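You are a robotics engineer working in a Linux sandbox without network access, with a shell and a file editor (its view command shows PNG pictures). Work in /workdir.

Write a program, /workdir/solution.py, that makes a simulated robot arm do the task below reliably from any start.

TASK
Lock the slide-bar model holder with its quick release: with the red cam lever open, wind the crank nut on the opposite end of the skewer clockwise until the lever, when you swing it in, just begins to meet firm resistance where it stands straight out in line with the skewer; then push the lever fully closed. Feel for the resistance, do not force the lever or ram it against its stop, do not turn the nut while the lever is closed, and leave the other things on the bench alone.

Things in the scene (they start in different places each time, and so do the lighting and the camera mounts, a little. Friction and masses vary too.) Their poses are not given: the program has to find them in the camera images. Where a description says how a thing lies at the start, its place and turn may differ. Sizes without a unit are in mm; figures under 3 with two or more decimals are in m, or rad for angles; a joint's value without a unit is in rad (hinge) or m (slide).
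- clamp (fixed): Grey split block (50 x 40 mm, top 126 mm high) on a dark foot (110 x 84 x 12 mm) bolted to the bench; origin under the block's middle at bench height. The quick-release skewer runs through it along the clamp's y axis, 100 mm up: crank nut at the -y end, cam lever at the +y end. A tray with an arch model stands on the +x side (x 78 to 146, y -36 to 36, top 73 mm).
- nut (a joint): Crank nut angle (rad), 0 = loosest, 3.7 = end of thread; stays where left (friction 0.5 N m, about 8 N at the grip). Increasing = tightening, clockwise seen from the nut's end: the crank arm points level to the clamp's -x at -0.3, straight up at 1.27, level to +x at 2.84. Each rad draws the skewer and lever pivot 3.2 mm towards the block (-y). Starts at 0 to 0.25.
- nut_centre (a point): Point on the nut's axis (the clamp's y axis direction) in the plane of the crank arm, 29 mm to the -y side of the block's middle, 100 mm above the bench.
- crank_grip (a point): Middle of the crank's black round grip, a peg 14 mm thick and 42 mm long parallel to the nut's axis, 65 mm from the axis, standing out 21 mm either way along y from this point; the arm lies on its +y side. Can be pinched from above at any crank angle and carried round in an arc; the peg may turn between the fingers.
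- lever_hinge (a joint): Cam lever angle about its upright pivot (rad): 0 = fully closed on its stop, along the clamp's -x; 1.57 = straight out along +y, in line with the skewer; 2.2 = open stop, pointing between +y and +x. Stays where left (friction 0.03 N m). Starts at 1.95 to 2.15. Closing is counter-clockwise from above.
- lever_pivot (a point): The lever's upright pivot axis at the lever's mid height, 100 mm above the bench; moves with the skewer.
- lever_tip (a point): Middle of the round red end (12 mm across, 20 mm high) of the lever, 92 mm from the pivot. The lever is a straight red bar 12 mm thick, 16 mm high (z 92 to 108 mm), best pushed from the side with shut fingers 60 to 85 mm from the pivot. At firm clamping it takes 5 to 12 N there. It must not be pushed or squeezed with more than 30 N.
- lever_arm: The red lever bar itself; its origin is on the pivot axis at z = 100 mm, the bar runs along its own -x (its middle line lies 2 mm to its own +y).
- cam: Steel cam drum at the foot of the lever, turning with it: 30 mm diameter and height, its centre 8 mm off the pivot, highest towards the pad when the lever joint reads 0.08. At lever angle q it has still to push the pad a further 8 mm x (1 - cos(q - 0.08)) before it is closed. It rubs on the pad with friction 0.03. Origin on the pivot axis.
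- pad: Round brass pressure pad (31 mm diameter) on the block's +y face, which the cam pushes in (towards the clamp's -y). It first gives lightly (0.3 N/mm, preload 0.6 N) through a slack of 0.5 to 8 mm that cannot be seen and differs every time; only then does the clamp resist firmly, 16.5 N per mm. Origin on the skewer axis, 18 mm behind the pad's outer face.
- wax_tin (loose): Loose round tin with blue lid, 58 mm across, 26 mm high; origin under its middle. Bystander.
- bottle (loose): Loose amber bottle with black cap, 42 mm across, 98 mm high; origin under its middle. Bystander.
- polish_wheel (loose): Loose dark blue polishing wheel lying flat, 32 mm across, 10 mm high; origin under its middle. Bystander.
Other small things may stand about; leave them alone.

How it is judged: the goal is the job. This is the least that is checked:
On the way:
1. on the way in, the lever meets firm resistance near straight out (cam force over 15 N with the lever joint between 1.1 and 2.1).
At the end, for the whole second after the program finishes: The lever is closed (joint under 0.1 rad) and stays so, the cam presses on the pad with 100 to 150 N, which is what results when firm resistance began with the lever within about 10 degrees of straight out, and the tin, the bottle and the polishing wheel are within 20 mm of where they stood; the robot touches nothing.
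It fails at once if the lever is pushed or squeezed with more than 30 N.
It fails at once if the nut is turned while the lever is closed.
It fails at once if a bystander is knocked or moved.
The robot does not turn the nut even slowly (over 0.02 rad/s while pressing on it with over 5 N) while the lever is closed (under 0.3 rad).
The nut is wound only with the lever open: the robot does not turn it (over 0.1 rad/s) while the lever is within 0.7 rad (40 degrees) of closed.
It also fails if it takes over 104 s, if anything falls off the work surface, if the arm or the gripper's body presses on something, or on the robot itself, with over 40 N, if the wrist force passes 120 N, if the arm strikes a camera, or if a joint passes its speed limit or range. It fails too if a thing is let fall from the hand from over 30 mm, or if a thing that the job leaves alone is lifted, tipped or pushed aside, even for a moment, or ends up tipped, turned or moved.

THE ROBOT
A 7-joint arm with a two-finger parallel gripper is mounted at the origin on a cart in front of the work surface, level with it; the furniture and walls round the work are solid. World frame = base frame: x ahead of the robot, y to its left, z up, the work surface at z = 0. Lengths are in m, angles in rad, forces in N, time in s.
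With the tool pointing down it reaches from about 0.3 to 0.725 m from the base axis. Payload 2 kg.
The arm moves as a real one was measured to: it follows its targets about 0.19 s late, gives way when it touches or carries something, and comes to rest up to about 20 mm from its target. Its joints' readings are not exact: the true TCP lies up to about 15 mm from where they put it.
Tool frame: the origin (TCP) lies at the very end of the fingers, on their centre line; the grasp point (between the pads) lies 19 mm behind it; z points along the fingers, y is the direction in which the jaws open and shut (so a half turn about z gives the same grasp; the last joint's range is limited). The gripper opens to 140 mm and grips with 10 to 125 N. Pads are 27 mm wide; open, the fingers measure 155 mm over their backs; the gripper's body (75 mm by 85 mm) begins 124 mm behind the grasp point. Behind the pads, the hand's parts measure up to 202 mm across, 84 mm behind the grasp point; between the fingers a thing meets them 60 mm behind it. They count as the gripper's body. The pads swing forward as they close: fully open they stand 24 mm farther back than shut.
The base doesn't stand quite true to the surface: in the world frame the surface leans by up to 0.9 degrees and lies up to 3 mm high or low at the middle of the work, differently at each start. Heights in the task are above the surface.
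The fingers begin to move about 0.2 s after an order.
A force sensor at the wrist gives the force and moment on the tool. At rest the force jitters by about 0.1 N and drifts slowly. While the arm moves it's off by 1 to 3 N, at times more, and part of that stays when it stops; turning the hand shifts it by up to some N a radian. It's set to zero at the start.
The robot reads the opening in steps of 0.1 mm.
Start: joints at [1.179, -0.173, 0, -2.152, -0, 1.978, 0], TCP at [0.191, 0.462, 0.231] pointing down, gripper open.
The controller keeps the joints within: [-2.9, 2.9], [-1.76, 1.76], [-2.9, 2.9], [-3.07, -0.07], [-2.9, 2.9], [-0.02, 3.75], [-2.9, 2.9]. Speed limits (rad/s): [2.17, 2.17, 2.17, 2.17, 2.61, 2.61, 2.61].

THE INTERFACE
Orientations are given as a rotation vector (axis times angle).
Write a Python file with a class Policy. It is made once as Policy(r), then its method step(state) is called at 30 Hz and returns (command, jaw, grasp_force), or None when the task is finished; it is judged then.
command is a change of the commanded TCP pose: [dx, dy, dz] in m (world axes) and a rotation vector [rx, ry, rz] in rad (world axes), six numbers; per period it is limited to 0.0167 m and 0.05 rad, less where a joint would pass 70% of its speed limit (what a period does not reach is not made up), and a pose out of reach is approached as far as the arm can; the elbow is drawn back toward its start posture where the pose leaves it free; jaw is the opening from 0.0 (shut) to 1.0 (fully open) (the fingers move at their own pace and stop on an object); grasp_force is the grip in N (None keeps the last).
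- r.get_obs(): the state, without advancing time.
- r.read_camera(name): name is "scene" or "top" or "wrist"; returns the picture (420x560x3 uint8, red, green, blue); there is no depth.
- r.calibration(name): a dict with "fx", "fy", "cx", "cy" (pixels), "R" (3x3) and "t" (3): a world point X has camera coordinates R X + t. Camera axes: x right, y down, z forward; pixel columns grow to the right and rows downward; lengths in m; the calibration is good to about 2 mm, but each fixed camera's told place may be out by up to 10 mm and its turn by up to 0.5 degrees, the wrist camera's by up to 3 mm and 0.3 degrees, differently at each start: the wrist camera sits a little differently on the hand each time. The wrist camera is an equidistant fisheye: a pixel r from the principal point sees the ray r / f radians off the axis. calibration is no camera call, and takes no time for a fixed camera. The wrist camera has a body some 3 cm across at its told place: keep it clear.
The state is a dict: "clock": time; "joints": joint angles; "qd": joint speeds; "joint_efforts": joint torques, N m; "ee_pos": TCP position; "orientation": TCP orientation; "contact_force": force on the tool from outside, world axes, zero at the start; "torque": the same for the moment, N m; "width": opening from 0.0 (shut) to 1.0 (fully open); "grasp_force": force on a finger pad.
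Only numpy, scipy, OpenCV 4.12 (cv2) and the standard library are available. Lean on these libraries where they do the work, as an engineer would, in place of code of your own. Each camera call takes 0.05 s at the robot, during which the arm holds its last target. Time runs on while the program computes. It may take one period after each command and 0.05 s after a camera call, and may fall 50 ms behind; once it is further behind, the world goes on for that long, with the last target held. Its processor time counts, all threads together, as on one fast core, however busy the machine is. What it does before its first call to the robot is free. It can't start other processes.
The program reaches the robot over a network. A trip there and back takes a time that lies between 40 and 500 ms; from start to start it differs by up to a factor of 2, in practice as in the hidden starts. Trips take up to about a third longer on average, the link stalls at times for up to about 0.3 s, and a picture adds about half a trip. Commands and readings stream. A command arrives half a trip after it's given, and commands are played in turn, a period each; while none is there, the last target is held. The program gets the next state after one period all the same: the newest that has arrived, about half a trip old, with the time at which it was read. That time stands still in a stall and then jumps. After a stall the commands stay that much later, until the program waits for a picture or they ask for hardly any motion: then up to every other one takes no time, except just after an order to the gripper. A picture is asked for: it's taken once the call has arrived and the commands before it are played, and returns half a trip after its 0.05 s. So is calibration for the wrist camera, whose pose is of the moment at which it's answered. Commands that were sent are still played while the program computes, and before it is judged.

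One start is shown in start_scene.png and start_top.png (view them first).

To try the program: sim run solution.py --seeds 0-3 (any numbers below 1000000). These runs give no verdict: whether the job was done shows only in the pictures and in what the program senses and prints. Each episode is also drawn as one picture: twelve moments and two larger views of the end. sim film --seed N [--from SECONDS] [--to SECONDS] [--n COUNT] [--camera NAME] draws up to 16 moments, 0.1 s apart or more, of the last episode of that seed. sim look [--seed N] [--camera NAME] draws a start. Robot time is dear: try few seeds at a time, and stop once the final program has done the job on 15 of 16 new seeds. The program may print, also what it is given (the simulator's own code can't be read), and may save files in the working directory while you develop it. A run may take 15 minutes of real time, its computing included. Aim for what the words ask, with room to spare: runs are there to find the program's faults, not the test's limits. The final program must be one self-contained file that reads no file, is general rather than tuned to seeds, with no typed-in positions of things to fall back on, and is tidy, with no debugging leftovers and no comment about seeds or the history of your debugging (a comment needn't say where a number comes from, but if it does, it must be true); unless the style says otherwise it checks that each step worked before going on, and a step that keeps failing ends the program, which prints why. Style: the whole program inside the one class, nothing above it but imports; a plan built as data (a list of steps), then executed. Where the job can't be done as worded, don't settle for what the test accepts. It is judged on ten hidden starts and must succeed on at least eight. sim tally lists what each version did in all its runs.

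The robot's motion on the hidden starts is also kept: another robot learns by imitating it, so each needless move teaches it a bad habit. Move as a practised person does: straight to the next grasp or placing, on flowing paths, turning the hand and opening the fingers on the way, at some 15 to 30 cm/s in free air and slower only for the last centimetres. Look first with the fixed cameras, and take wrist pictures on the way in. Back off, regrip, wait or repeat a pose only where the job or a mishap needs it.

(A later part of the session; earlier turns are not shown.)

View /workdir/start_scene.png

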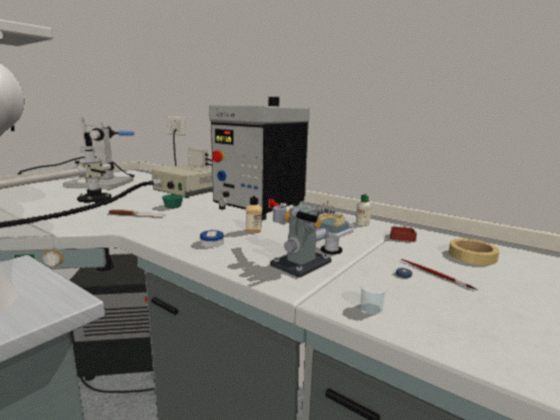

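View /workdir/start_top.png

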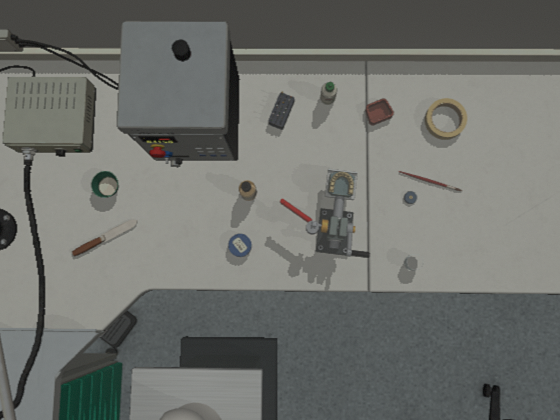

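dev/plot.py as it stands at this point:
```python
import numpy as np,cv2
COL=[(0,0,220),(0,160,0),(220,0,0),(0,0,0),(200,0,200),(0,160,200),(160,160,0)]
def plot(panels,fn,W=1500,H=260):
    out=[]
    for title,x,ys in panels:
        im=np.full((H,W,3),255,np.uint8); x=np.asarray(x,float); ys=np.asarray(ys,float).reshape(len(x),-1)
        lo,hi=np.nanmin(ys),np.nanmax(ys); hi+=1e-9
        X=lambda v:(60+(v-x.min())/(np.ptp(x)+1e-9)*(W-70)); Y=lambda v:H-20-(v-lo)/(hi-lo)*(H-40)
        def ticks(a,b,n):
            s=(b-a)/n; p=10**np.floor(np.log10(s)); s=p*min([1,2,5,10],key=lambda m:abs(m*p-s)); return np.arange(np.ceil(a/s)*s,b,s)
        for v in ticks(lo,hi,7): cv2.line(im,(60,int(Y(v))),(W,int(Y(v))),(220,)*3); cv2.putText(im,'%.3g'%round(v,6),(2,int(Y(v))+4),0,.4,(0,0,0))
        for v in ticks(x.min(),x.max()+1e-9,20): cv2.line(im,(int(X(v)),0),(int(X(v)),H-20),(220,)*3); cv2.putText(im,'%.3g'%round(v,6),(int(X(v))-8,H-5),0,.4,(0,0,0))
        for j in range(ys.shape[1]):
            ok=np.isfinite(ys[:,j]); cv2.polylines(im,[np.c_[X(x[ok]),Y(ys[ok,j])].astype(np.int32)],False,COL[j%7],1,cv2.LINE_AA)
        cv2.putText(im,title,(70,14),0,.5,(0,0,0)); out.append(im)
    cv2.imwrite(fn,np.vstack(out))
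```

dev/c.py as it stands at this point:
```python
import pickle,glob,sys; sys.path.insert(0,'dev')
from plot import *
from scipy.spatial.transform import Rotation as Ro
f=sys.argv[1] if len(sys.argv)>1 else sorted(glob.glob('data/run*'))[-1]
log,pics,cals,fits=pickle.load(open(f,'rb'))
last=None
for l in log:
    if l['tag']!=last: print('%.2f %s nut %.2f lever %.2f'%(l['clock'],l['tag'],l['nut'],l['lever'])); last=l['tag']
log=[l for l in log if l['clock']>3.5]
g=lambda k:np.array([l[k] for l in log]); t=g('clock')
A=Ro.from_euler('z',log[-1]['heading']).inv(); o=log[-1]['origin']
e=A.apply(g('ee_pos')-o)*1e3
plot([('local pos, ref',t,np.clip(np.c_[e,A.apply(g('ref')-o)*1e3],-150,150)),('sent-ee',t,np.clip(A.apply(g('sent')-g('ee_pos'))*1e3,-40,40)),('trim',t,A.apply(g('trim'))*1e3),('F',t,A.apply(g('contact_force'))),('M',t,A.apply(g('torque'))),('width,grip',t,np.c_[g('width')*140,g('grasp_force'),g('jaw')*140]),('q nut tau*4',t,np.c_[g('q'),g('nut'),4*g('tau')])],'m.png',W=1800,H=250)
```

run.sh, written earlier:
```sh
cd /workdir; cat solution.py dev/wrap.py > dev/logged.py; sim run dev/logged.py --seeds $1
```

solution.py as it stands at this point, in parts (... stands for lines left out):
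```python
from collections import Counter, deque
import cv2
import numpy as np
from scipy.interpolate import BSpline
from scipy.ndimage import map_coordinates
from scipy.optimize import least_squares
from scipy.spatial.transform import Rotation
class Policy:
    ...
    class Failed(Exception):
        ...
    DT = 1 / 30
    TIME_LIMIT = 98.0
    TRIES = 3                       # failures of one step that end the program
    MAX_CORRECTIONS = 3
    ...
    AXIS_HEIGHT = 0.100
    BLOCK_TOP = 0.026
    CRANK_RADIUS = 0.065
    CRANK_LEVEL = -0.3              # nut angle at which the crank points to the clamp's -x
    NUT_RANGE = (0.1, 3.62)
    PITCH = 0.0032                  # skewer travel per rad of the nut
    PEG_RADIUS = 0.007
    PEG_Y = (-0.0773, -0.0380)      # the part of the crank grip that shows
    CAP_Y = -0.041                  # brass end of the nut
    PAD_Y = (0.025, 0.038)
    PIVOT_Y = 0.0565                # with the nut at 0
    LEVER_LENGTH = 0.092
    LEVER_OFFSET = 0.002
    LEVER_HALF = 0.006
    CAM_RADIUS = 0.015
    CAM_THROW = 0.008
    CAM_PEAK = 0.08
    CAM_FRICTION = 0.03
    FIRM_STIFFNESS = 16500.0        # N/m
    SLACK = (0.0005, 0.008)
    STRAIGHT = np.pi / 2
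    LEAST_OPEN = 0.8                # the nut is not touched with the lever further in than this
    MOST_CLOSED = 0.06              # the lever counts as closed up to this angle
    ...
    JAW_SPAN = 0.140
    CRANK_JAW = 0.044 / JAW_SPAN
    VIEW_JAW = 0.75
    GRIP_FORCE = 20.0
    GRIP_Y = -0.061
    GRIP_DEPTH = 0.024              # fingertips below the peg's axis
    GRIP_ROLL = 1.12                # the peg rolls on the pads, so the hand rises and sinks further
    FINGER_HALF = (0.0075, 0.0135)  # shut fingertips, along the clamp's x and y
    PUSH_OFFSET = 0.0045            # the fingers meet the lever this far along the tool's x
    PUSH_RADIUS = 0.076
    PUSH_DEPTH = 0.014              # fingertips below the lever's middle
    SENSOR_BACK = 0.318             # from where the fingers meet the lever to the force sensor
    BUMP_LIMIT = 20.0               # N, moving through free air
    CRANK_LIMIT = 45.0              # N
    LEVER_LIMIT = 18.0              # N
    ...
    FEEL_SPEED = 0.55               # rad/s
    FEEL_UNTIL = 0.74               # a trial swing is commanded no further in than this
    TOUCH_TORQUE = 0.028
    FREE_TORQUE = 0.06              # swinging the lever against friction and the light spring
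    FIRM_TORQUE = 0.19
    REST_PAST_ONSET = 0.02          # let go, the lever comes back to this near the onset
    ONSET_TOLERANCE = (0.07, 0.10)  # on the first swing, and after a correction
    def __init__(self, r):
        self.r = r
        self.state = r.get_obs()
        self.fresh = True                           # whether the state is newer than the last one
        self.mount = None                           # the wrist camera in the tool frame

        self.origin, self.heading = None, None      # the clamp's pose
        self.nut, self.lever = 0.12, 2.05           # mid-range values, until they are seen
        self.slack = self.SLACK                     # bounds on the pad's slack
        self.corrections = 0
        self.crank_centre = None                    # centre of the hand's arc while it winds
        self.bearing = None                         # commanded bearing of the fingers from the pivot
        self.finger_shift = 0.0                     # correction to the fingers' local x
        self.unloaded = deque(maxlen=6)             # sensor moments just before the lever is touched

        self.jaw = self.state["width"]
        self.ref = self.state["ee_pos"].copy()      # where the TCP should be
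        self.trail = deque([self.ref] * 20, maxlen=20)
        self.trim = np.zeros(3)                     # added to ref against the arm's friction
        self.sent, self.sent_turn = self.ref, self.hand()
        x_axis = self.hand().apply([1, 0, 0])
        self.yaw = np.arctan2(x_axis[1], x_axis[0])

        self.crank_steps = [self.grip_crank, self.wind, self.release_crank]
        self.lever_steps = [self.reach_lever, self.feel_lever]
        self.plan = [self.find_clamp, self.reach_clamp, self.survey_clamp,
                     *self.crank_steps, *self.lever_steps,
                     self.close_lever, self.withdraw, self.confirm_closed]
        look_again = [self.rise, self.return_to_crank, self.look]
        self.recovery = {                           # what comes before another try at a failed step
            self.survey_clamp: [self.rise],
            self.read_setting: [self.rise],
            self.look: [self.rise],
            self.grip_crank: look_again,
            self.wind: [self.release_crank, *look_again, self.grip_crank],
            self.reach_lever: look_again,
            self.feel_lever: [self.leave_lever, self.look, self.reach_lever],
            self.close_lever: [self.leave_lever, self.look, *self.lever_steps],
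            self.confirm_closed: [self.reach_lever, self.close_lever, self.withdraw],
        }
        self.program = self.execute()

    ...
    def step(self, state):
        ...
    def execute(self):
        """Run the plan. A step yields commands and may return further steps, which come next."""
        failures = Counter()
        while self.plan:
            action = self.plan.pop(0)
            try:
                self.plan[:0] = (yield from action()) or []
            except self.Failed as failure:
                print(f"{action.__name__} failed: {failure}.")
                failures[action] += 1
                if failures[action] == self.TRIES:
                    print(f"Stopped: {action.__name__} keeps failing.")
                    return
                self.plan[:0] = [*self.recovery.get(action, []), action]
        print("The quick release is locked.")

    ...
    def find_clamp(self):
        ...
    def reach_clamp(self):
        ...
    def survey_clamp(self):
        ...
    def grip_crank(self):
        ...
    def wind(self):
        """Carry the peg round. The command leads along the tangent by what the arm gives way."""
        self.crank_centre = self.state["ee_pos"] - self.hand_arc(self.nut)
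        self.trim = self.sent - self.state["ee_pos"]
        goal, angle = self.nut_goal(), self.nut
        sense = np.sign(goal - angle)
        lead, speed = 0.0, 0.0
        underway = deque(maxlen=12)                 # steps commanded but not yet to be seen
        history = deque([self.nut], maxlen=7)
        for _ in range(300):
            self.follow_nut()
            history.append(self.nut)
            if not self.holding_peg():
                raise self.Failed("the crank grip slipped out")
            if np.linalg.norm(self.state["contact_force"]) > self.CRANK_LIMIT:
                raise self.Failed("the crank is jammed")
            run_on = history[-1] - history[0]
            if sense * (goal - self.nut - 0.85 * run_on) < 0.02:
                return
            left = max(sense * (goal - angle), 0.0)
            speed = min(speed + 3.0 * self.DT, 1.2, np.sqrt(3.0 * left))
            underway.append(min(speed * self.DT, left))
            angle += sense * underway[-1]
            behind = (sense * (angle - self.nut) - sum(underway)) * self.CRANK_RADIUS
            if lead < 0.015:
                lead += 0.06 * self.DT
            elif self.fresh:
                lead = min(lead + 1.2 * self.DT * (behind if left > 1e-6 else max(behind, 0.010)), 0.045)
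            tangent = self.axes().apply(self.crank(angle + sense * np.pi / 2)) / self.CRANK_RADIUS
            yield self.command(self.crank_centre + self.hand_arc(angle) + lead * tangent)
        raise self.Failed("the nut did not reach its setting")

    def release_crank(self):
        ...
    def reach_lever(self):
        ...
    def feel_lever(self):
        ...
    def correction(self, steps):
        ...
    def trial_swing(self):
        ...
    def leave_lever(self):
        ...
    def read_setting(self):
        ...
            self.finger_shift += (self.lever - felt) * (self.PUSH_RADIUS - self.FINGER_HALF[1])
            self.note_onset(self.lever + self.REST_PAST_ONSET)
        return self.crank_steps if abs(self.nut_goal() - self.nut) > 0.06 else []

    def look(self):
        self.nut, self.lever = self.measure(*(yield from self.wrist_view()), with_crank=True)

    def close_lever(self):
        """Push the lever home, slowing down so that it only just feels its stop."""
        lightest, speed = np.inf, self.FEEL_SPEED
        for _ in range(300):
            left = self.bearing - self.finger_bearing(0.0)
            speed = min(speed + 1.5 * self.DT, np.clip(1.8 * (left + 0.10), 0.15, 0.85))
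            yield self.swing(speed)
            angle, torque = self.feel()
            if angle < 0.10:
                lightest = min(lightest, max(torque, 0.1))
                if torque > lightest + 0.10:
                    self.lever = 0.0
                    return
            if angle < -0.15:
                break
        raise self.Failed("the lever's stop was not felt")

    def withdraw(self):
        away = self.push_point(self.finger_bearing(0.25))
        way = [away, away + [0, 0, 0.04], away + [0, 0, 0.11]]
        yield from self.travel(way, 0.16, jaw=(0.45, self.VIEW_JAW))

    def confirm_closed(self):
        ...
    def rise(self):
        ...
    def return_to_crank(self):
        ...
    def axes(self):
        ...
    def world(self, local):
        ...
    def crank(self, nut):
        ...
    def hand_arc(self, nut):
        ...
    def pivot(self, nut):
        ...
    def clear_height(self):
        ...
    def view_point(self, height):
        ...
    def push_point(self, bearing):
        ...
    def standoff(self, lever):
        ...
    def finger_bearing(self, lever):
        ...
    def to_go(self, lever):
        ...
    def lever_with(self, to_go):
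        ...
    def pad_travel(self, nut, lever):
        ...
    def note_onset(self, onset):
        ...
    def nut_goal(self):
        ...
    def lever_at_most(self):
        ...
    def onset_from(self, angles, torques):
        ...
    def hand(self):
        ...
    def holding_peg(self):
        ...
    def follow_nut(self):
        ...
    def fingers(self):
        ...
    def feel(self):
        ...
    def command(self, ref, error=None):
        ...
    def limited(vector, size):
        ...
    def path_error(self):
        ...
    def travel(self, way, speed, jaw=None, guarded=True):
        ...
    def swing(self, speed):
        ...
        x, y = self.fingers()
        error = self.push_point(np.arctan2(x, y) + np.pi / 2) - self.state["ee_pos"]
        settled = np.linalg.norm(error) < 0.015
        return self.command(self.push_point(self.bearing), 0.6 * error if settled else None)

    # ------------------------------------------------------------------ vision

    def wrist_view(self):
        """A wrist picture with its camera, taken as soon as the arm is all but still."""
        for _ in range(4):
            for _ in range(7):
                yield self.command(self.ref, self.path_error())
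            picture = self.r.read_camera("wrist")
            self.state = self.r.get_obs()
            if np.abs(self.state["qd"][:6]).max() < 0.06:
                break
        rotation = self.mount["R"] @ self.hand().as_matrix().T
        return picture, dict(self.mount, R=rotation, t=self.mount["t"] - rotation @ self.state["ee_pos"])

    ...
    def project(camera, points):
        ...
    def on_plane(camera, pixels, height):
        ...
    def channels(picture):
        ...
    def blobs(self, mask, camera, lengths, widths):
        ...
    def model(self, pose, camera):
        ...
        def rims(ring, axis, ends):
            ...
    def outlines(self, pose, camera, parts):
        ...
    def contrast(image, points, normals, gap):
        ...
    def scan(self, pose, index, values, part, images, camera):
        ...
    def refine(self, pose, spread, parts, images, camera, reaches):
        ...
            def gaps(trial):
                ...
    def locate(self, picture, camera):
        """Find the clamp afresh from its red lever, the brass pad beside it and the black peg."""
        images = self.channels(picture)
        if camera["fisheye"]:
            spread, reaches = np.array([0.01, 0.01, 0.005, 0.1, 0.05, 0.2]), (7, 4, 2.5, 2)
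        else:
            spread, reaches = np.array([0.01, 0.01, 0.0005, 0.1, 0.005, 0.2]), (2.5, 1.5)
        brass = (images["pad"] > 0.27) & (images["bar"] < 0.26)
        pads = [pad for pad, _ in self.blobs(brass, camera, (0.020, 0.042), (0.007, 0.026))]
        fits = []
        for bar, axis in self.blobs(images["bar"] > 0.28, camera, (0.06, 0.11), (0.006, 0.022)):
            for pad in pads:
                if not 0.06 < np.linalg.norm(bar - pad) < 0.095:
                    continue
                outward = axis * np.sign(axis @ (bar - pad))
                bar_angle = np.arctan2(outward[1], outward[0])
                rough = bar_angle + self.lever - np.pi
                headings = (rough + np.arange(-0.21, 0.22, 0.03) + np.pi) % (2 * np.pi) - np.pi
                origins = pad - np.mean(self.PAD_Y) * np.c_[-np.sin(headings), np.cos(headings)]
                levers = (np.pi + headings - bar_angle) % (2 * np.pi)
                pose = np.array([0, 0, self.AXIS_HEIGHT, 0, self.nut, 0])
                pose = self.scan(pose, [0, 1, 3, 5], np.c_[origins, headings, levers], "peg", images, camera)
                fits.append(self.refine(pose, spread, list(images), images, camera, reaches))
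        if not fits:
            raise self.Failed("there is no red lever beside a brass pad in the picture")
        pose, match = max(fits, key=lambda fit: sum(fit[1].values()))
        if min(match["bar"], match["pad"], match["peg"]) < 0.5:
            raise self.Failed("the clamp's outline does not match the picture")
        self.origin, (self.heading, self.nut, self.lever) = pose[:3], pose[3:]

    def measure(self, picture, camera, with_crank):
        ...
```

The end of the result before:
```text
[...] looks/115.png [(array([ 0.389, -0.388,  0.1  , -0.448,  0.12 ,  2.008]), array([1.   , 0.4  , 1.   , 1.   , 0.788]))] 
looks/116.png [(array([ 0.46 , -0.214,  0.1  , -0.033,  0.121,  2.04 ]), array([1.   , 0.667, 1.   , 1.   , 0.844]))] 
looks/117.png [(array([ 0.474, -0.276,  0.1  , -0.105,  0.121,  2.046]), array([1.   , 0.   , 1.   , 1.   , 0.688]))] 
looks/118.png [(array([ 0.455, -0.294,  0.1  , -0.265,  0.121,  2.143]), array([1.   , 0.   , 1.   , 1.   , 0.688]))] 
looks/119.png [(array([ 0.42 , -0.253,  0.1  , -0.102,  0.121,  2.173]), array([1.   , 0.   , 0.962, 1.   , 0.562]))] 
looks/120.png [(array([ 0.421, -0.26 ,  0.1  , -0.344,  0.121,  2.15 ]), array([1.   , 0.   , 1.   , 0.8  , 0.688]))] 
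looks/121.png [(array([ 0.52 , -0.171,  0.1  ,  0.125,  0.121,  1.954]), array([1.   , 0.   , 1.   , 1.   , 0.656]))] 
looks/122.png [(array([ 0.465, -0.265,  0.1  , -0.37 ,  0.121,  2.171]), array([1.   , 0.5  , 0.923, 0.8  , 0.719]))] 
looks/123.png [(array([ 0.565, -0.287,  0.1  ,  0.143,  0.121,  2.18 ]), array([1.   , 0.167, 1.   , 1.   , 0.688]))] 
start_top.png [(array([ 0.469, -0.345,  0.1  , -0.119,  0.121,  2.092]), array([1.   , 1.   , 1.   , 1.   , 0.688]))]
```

```bash
cd /workdir; python3 - <<'E'
s=open('solution.py').read()
s=s.replace('''spread, reaches = np.array([0.01, 0.01, 0.005, 0.1, 0.05, 0.2]), (7, 4, 2.5, 2)''','''spread, reaches, least_match = np.array([0.01, 0.01, 0.005, 0.1, 0.05, 0.2]), (7, 4, 2.5, 2), 0.5''')
s=s.replace('''spread, reaches = np.array([0.01, 0.01, 0.0005, 0.1, 0.005, 0.2]), (2.5, 1.5)''','''spread, reaches, least_match = np.array([0.01, 0.01, 0.0005, 0.1, 0.005, 0.2]), (2.5, 1.5), 0.25''')
s=s.replace('match["peg"]) < 0.5:','match["peg"]) < least_match:')
open('solution.py','w').write(s)
E
cat > dev/sum.py <<'E'
import pickle,glob,sys,itertools; sys.path.insert(0,'dev')
from plot import *
from scipy.optimize import least_squares
from scipy.spatial.transform import Rotation as Ro
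np.set_printoptions(precision=3,suppress=True,linewidth=190)
def model(q,q0): return .06+np.maximum(132*(np.cos(q-.08)-np.cos(q0-.08)),0)*(.008*np.sin(q-.08)+.03*(.015+.008*np.cos(q-.08)))
for f in sys.argv[1:]:
    log,pics,cals,fits=pickle.load(open(f,'rb'))
    print(f[-13:],'T %.1f'%log[-1]['clock'],'origin',log[-1]['origin'],'%.2f'%log[-1]['heading'],'slack %.1f shift %.1f'%(1e3*log[-1]['slack'][0],1e3*log[-1]['shift']))
    for i,pic in enumerate(pics):
        ff=[x[2] for x in fits if x[0]==i]
        if ff:
            b=max(ff,key=lambda o:sum(o[1].values())); print('   ',pic['tag'],b[0],'prior n,q %.2f %.2f'%tuple(pic['prior'][2:]),np.array(list(b[1].values())),'qd %.3f'%abs(pic['st']['qd'][:6]).max())
    G=[(k,list(g)) for k,g in itertools.groupby(log,lambda l:l['tag'])]
    for j,(k,L) in enumerate(G):
        g=lambda k:np.array([l[k] for l in L])
        if k=='release_crank': print('    wound to %.2f goal %.2f  Fmax %.0f'%(L[-1]['nut'],L[-1]['goal'],max(np.linalg.norm(l['contact_force']) for l in G[j-1][1][3:]+L)))
        if k=='close_lever':
            q,tau,t=g('q'),g('tau'),g('clock'); m=(q>.55)&(q<1.05)
            q0=least_squares(lambda p:model(q[m],p[0])-tau[m],[1.5]).x[0]
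            A=Ro.from_euler('z',L[0]['heading']).inv(); p=A.apply(g('ee_pos')-L[0]['origin']); Ls=G[j+1][1][:25] if j+1<len(G) else L[-1:]
            print('    close: onset from peak %.2f -> %.0f N; end q %.3f, speed at stop %.0f mm/s, force on stop %.1f N, peak %.1f N, z %s'%(q0,132*(1-np.cos(q0-.08))+2,G[j+1][1][0]['q'] if j+1<len(G) else np.nan,1e3*np.linalg.norm(p[-2]-p[-6])/(t[-2]-t[-6]+1e-9),max(np.linalg.norm((l['torque']-log[-1]['torque'])[:2]) for l in Ls)/.318,np.linalg.norm((g('torque')-log[-1]['torque'])[:,:2],axis=1).max()/.318,1e3*np.array([p[:,2].min(),p[:,2].max()])))
E
bash dev/run.sh 3-6; python3 dev/sum.py $(ls data/run* | tail -4); python3 dev/c.py
```

View /workdir/m.png

```text
seed 3: ran (30.77 s, 0.17 s of it while the program computed)
  peaks (forces smoothed over 0.04 s; joint_speed as a share of its limit): {'wrist_N': 16.95, 'joint_speed': 0.29}
  printed:
    Nut at 2.20 rad: firm resistance begins with the lever at 1.73 rad.
    Nut at 1.85 rad: firm resistance begins with the lever at 1.56 rad.
    The quick release is locked.
    /workdir/data/run_1799226912847205780.pkl
seed 4: ran (31.2 s, 0.17 s of it while the program computed)
  peaks (forces smoothed over 0.04 s; joint_speed as a share of its limit): {'wrist_N': 15.38, 'joint_speed': 0.22}
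  printed:
    Nut at 2.20 rad: firm resistance begins with the lever at 1.19 rad.
    Nut at 3.07 rad: firm resistance begins with the lever at 1.59 rad.
    The quick release is locked.
    /workdir/data/run_1799226916047680901.pkl
seed 5: ran (30.58 s, 0.19 s of it while the program computed)
  peaks (forces smoothed over 0.04 s; joint_speed as a share of its limit): {'wrist_N': 14.12, 'joint_speed': 0.23}
  printed:
    Nut at 2.21 rad: firm resistance begins with the lever at 1.45 rad.
    Nut at 2.48 rad: firm resistance begins with the lever at 1.57 rad.
    The quick release is locked.
    /workdir/data/run_1799226913820698138.pkl
seed 6: ran (30.91 s, 0.25 s of it while the program computed)
  peaks (forces smoothed over 0.04 s; joint_speed as a share of its limit): {'wrist_N': 14.32, 'joint_speed': 0.22}
  printed:
    Nut at 2.20 rad: firm resistance begins with the lever at 2.09 rad.
    Nut at 1.11 rad: firm resistance begins with the lever at 1.56 rad.
    The quick release is locked.
    /workdir/data/run_1799226912703565490.pkl
seed 3 drawn, picture: /workdir/pics/film_12_3.png
seed 4 drawn, picture: /workdir/pics/film_12_4.png
seed 5 drawn, picture: /workdir/pics/film_12_5.png
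seed 6 drawn, picture: /workdir/pics/film_12_6.png
4 run
703565490.pkl T 29.1 origin [ 0.525 -0.252  0.102] 0.32 slack 0.7 shift -2.1
     [ 0.525 -0.243  0.1    0.32   0.121  1.977] prior n,q 0.12 2.05 [1.    1.    1.    1.    0.968] qd 0.003
    survey_clamp [ 0.525 -0.252  0.102  0.318  0.125  1.985] prior n,q 0.12 1.98 [1.    1.    1.    1.    0.986] qd 0.093
    read_setting [ 0.524 -0.252  0.104  0.318  2.282  2.039] prior n,q 2.20 2.07 [1.    1.    0.911 1.   ] qd 0.032
    confirm_closed [ 0.526 -0.252  0.102  0.318  1.114  0.009] prior n,q 1.11 0.00 [0.988 0.867] qd 0.022
    wound to 2.20 goal 2.22  Fmax 16
    wound to 1.11 goal 1.09  Fmax 13
    close: onset from peak 1.58 -> 125 N; end q 0.008, speed at stop 17 mm/s, force on stop 4.5 N, peak 12.0 N, z [-15.775 -12.004]
847205780.pkl T 29.1 origin [ 0.565 -0.372  0.096] 0.06 slack 3.1 shift -3.9
     [ 0.571 -0.368  0.1    0.071  0.121  1.984] prior n,q 0.12 2.05 [1.    0.8   1.    1.    0.839] qd 0.002
    survey_clamp [ 0.565 -0.372  0.096  0.065  0.119  1.989] prior n,q 0.12 1.98 [1. 1. 1. 1. 1.] qd 0.091
    read_setting [ 0.566 -0.372  0.097  0.064  2.222  1.707] prior n,q 2.20 1.71 [1.    0.818 0.925 1.   ] qd 0.011
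    confirm_closed [ 0.568 -0.374  0.096  0.065  1.853  0.02 ] prior n,q 1.85 0.00 [0.964 0.867] qd 0.014
    wound to 2.20 goal 2.22  Fmax 19
    wound to 1.85 goal 1.83  Fmax 13
    close: onset from peak 1.58 -> 125 N; end q -0.001, speed at stop 18 mm/s, force on stop 5.0 N, peak 11.3 N, z [-15.924 -10.961]
820698138.pkl T 28.9 origin [ 0.426 -0.357  0.094] -0.22 slack 5.1 shift 0.7
     [ 0.425 -0.346  0.1   -0.248  0.12   2.117] prior n,q 0.12 2.05 [1.    0.8   0.96  1.    0.906] qd 0.004
    survey_clamp [ 0.426 -0.357  0.094 -0.216 -0.042  2.155] prior n,q 0.12 2.12 [1.    1.    1.    1.    0.986] qd 0.095
    read_setting [ 0.426 -0.357  0.094 -0.216  2.304  1.474] prior n,q 2.21 1.43 [1.    0.455 0.91  1.   ] qd 0.035
    confirm_closed [ 0.427 -0.358  0.094 -0.216  2.48   0.012] prior n,q 2.48 0.00 [0.893 0.929] qd 0.015
    wound to 2.21 goal 2.22  Fmax 15
    wound to 2.48 goal 2.49  Fmax 13
    close: onset from peak 1.55 -> 121 N; end q -0.023, speed at stop 18 mm/s, force on stop 5.6 N, peak 10.1 N, z [-14.534 -12.175]
047680901.pkl T 29.6 origin [ 0.459 -0.335  0.098] -0.26 slack 6.8 shift -0.2
     [ 0.454 -0.321  0.1   -0.23   0.12   2.1  ] prior n,q 0.12 2.05 [1.    1.    1.    1.    0.719] qd 0.002
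    survey_clamp [ 0.459 -0.335  0.098 -0.255  0.198  2.055] prior n,q 0.12 2.10 [0.987 1.    1.    1.    1.   ] qd 0.096
    read_setting [ 0.458 -0.336  0.1   -0.255  2.289  1.219] prior n,q 2.20 1.17 [1.    0.909 0.962 1.   ] qd 0.041
    confirm_closed [ 0.459 -0.337  0.098 -0.255  3.07   0.012] prior n,q 3.07 0.00 [0.869 0.933] qd 0.015
    wound to 2.20 goal 2.22  Fmax 15
    wound to 3.07 goal 3.09  Fmax 14
    close: onset from peak 1.56 -> 121 N; end q 0.002, speed at stop 19 mm/s, force on stop 4.8 N, peak 9.7 N, z [-15.958 -12.259]
0.00 find_clamp nut 0.12 lever 2.10
0.35 reach_clamp nut 0.12 lever 2.10
4.22 survey_clamp nut 0.12 lever 2.10
5.80 grip_crank nut 0.20 lever 2.06
7.84 wind nut 0.20 lever 2.06
9.84 release_crank nut 2.01 lever 2.06
10.18 reach_lever nut 2.20 lever 2.06
12.01 feel_lever nut 2.20 lever 2.06
15.04 leave_lever nut 2.20 lever 1.17
17.21 read_setting nut 2.20 lever 1.17
17.44 grip_crank nut 2.29 lever 1.22
19.28 wind nut 2.29 lever 1.22
21.38 release_crank nut 3.04 lever 1.22
21.72 reach_lever nut 3.07 lever 1.22
23.78 feel_lever nut 3.07 lever 1.22
25.28 close_lever nut 3.07 lever 1.57
28.08 withdraw nut 3.07 lever 0.00
29.35 confirm_closed nut 3.07 lever 0.00
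```

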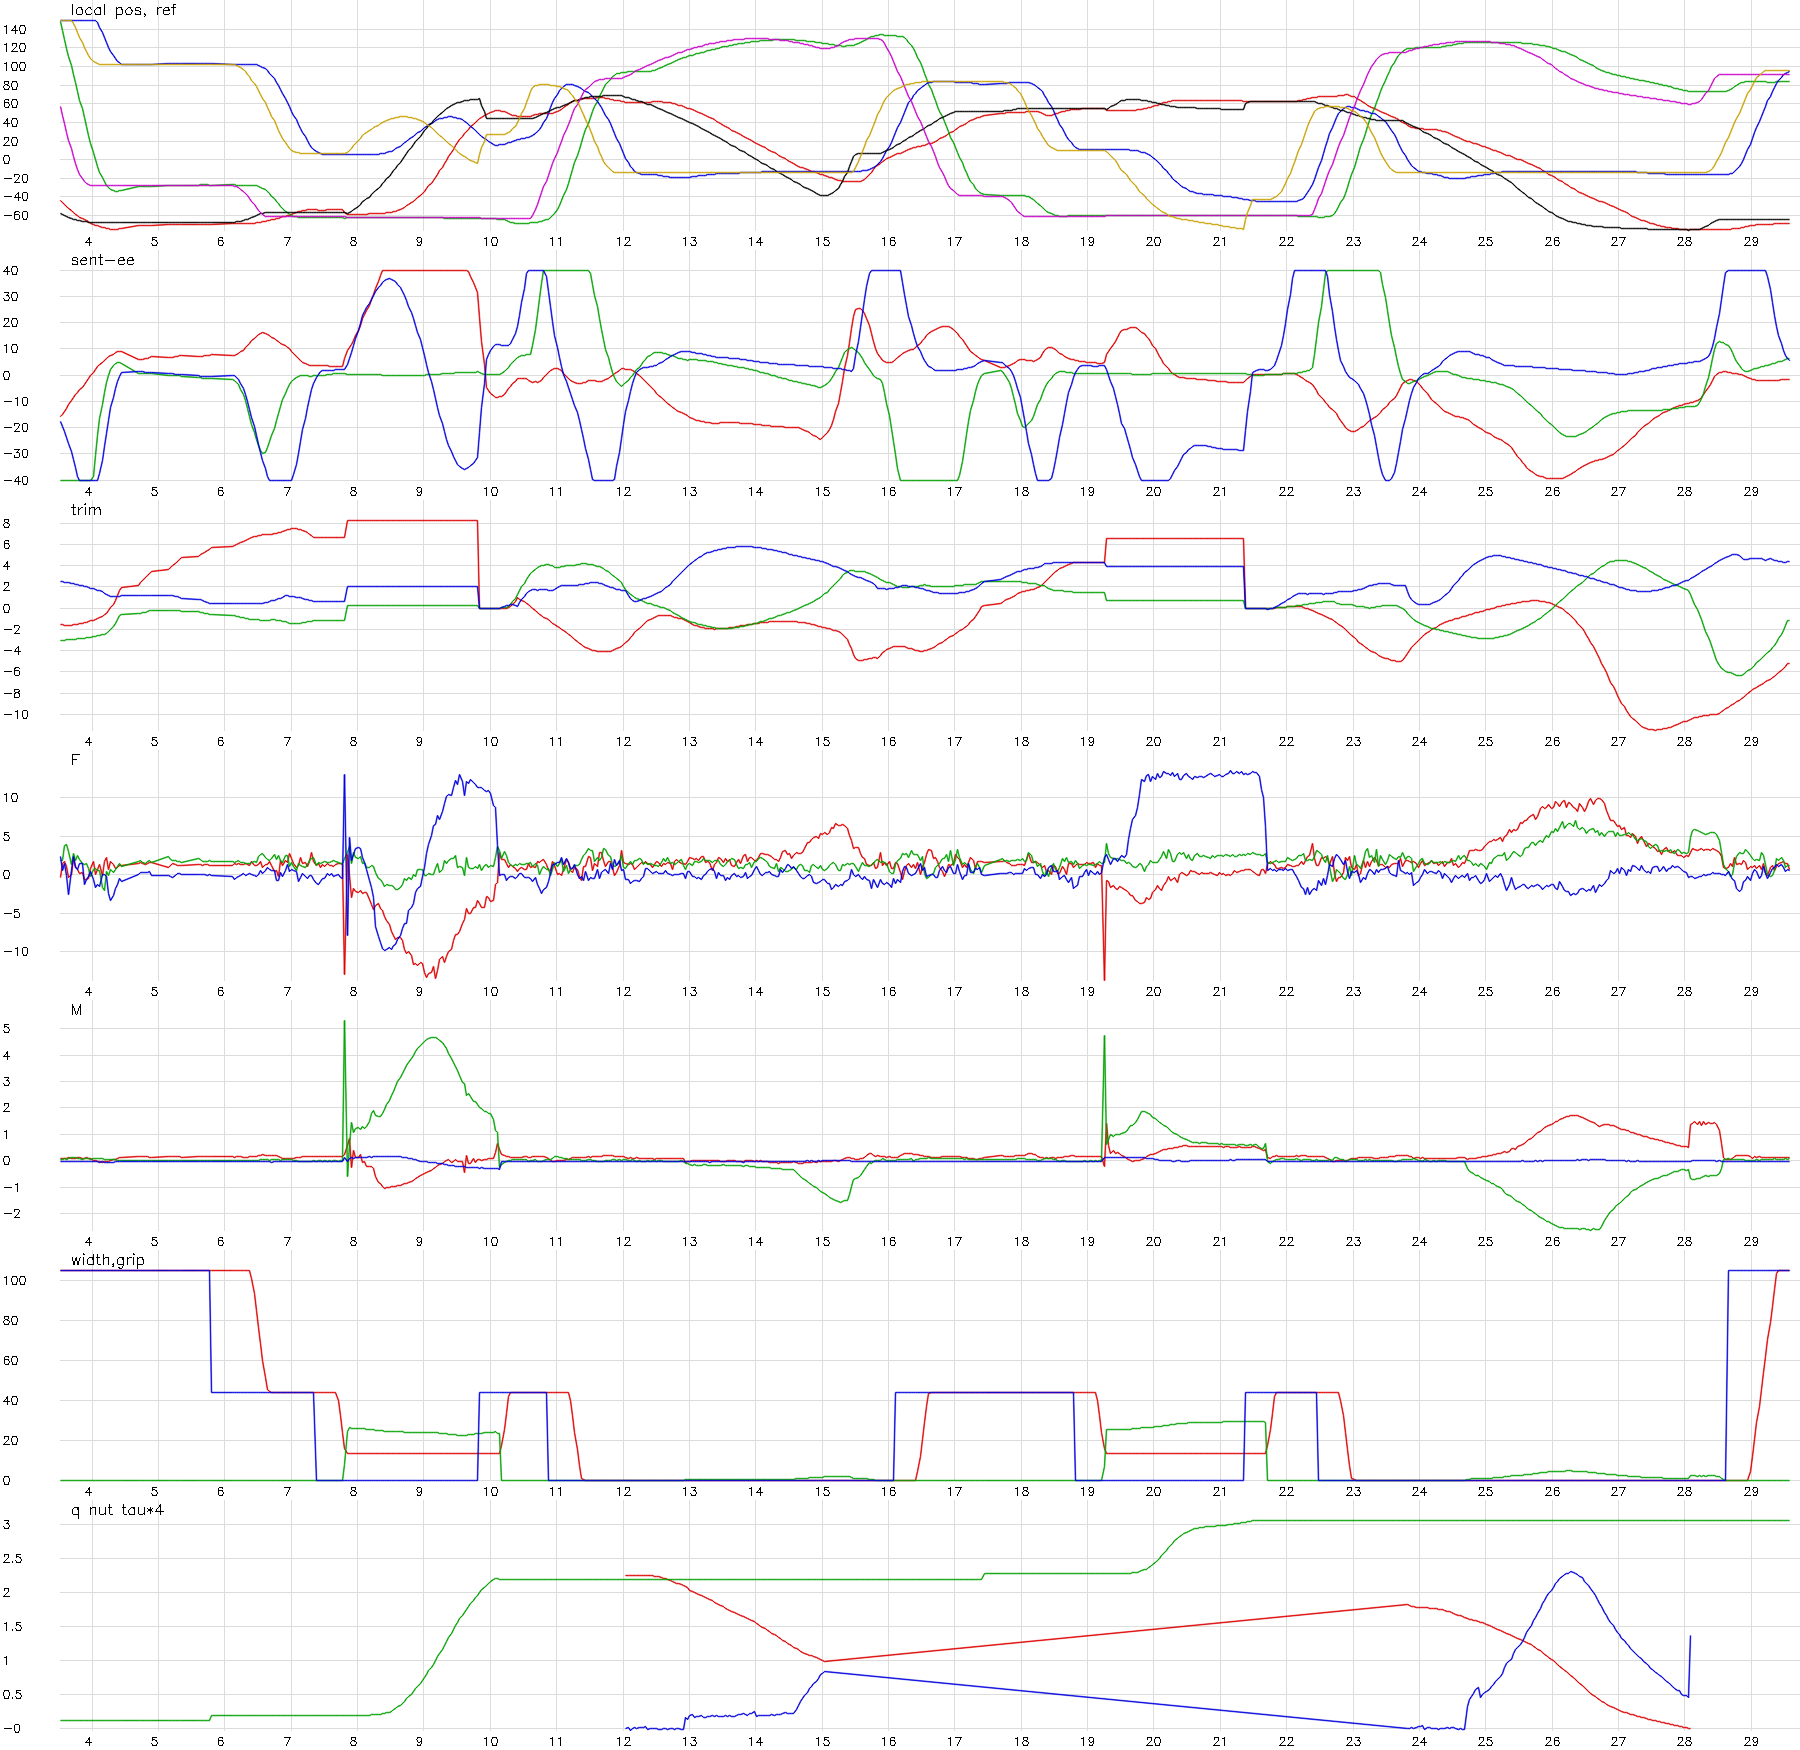

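```bash
cd /workdir; python3 - <<'E'
s=open('solution.py').read()
def rep(a,b):
    global s
    assert s.count(a)==1,a
    s=s.replace(a,b)
def sub(a,b,new):
    global s
    i=s.index(a); j=s.index(b,i); s=s[:i]+new+s[j:]
sub('    def wrist_view','        rotation = self.mount','''    def wrist_view(self):
        """A wrist picture with its camera, taken as the arm catches up with its target."""
        for _ in range(8):
            yield self.command(self.ref, self.path_error())
        picture = self.r.read_camera("wrist")
        self.state = self.r.get_obs()
''')
rep('''            if lead < 0.015:
                lead += 0.06 * self.DT''','''            if tick < 8:
                lead += 0.08 * self.DT''')
rep('''        history = deque([self.nut], maxlen=7)
        for _ in range(300):''','''        history = deque([self.nut], maxlen=7)
        for tick in range(300):''')
rep('max(behind, 0.010)','max(behind, 0.013)')
sub('    def close_lever','    def withdraw','''    def close_lever(self):
        """Push the lever home, slowing down so that it only just feels its stop."""
        lightest, speed, hardest = np.inf, self.FEEL_SPEED, []
        for _ in range(300):
            left = self.bearing - self.finger_bearing(0.0)
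            speed = min(speed + 1.5 * self.DT, np.clip(1.8 * (left + 0.10), 0.15, 0.85))
            yield self.swing(speed)
            angle, torque = self.feel()
            if 0.55 < angle < 1.05:
                hardest.append((angle, torque))
            if angle < 0.2:
                lightest = min(lightest, max(torque, 0.1))
            if torque > lightest + 0.10 or angle < -0.15:
                break
        if hardest:
            self.clamping = self.FIRM_STIFFNESS * self.to_go(self.onset_from(*np.transpose(hardest)))

''')
rep('''        print("The quick release is locked.")''','''        print(f"Done: the lever is closed at {self.lever:.2f} rad, and the effort of closing it "
              f"puts the cam force at about {self.clamping:.0f} N.")''')
rep('''        self.corrections = 0
''','''        self.corrections = 0
        self.clamping = np.nan                      # final cam force, judged from the closing effort
''')
rep('''            self.survey_clamp: [self.rise],
''','''            self.reach_clamp: [self.rise],
            self.survey_clamp: [self.rise],
''')
open('solution.py','w').write(s)
E
cat > dev/fault.py <<'E'

_L=Policy
class Policy(_L):
    n_grip=0; n_close=0; n_wind=0
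    def grip_crank(s):
        s.n_grip+=1
        if s.n_grip==1: s.GRIP_Y=-.105
        try: yield from super().grip_crank()
        finally: s.GRIP_Y=_L.GRIP_Y
    def wind(s):
        s.n_wind+=1
        if s.n_wind==1:
            for i,c in enumerate(super().wind()):
                if i==22: s.jaw=.3
                yield c
        else: yield from super().wind()
    def nut_goal(s):
        return 1.3 if s.corrections==0 else super().nut_goal()
    def close_lever(s):
        s.n_close+=1
        for c in super().close_lever():
            yield c
            if s.n_close==1 and s.log[-1]['q']<.17: return
E
cat solution.py dev/wrap.py dev/fault.py > dev/faulty.py; sim run dev/faulty.py --seeds 4;  python3 dev/c.py
```

View /workdir/m.png

View /workdir/pics/film_12_6.png

```text
seed 4: ran (45.08 s, 0.34 s of it while the program computed)
  peaks (forces smoothed over 0.04 s; joint_speed as a share of its limit): {'wrist_N': 15.9, 'joint_speed': 0.22}
  printed:
    grip_crank failed: the crank grip is not between the fingers.
    wind failed: the crank grip slipped out.
    Nut at 1.27 rad: no firm resistance.
    Nut at 3.31 rad: firm resistance begins with the lever at 1.64 rad.
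    confirm_closed failed: the lever stands at 0.10 rad.
    Done: the lever is closed at 0.03 rad, and the effort of closing it puts the cam force at about nan N.
    /workdir/data/run_1799227042343257495.pkl
seed 4 drawn, picture: /workdir/pics/film_13_4.png
1 run
0.00 find_clamp nut 0.12 lever 2.10
0.30 reach_clamp nut 0.12 lever 2.10
4.17 survey_clamp nut 0.12 lever 2.10
4.43 grip_crank nut 0.19 lever 2.06
7.77 rise nut 0.19 lever 2.06
8.73 return_to_crank nut 0.19 lever 2.06
9.57 look nut 0.19 lever 2.06
9.83 grip_crank nut 0.19 lever 2.05
11.71 wind nut 0.19 lever 2.05
12.81 release_crank nut 0.60 lever 2.05
12.84 rise nut 0.60 lever 2.05
13.88 return_to_crank nut 0.60 lever 2.05
14.44 look nut 0.60 lever 2.05
14.71 grip_crank nut 0.76 lever 2.06
16.52 wind nut 0.76 lever 2.06
17.99 release_crank nut 1.18 lever 2.06
18.32 reach_lever nut 1.27 lever 2.06
20.36 feel_lever nut 1.27 lever 2.06
23.86 leave_lever nut 1.27 lever 0.76
25.96 look nut 1.27 lever 0.76
26.23 grip_crank nut 1.29 lever 0.80
28.09 wind nut 1.29 lever 0.80
30.99 release_crank nut 3.29 lever 0.80
31.32 reach_lever nut 3.31 lever 0.80
33.46 feel_lever nut 3.31 lever 0.80
35.09 close_lever nut 3.31 lever 1.62
37.36 withdraw nut 3.31 lever 1.62
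38.59 confirm_closed nut 3.31 lever 1.62
38.86 reach_lever nut 3.31 lever 0.10
40.13 close_lever nut 3.31 lever 0.10
41.87 withdraw nut 3.31 lever 0.10
43.10 confirm_closed nut 3.31 lever 0.10
```

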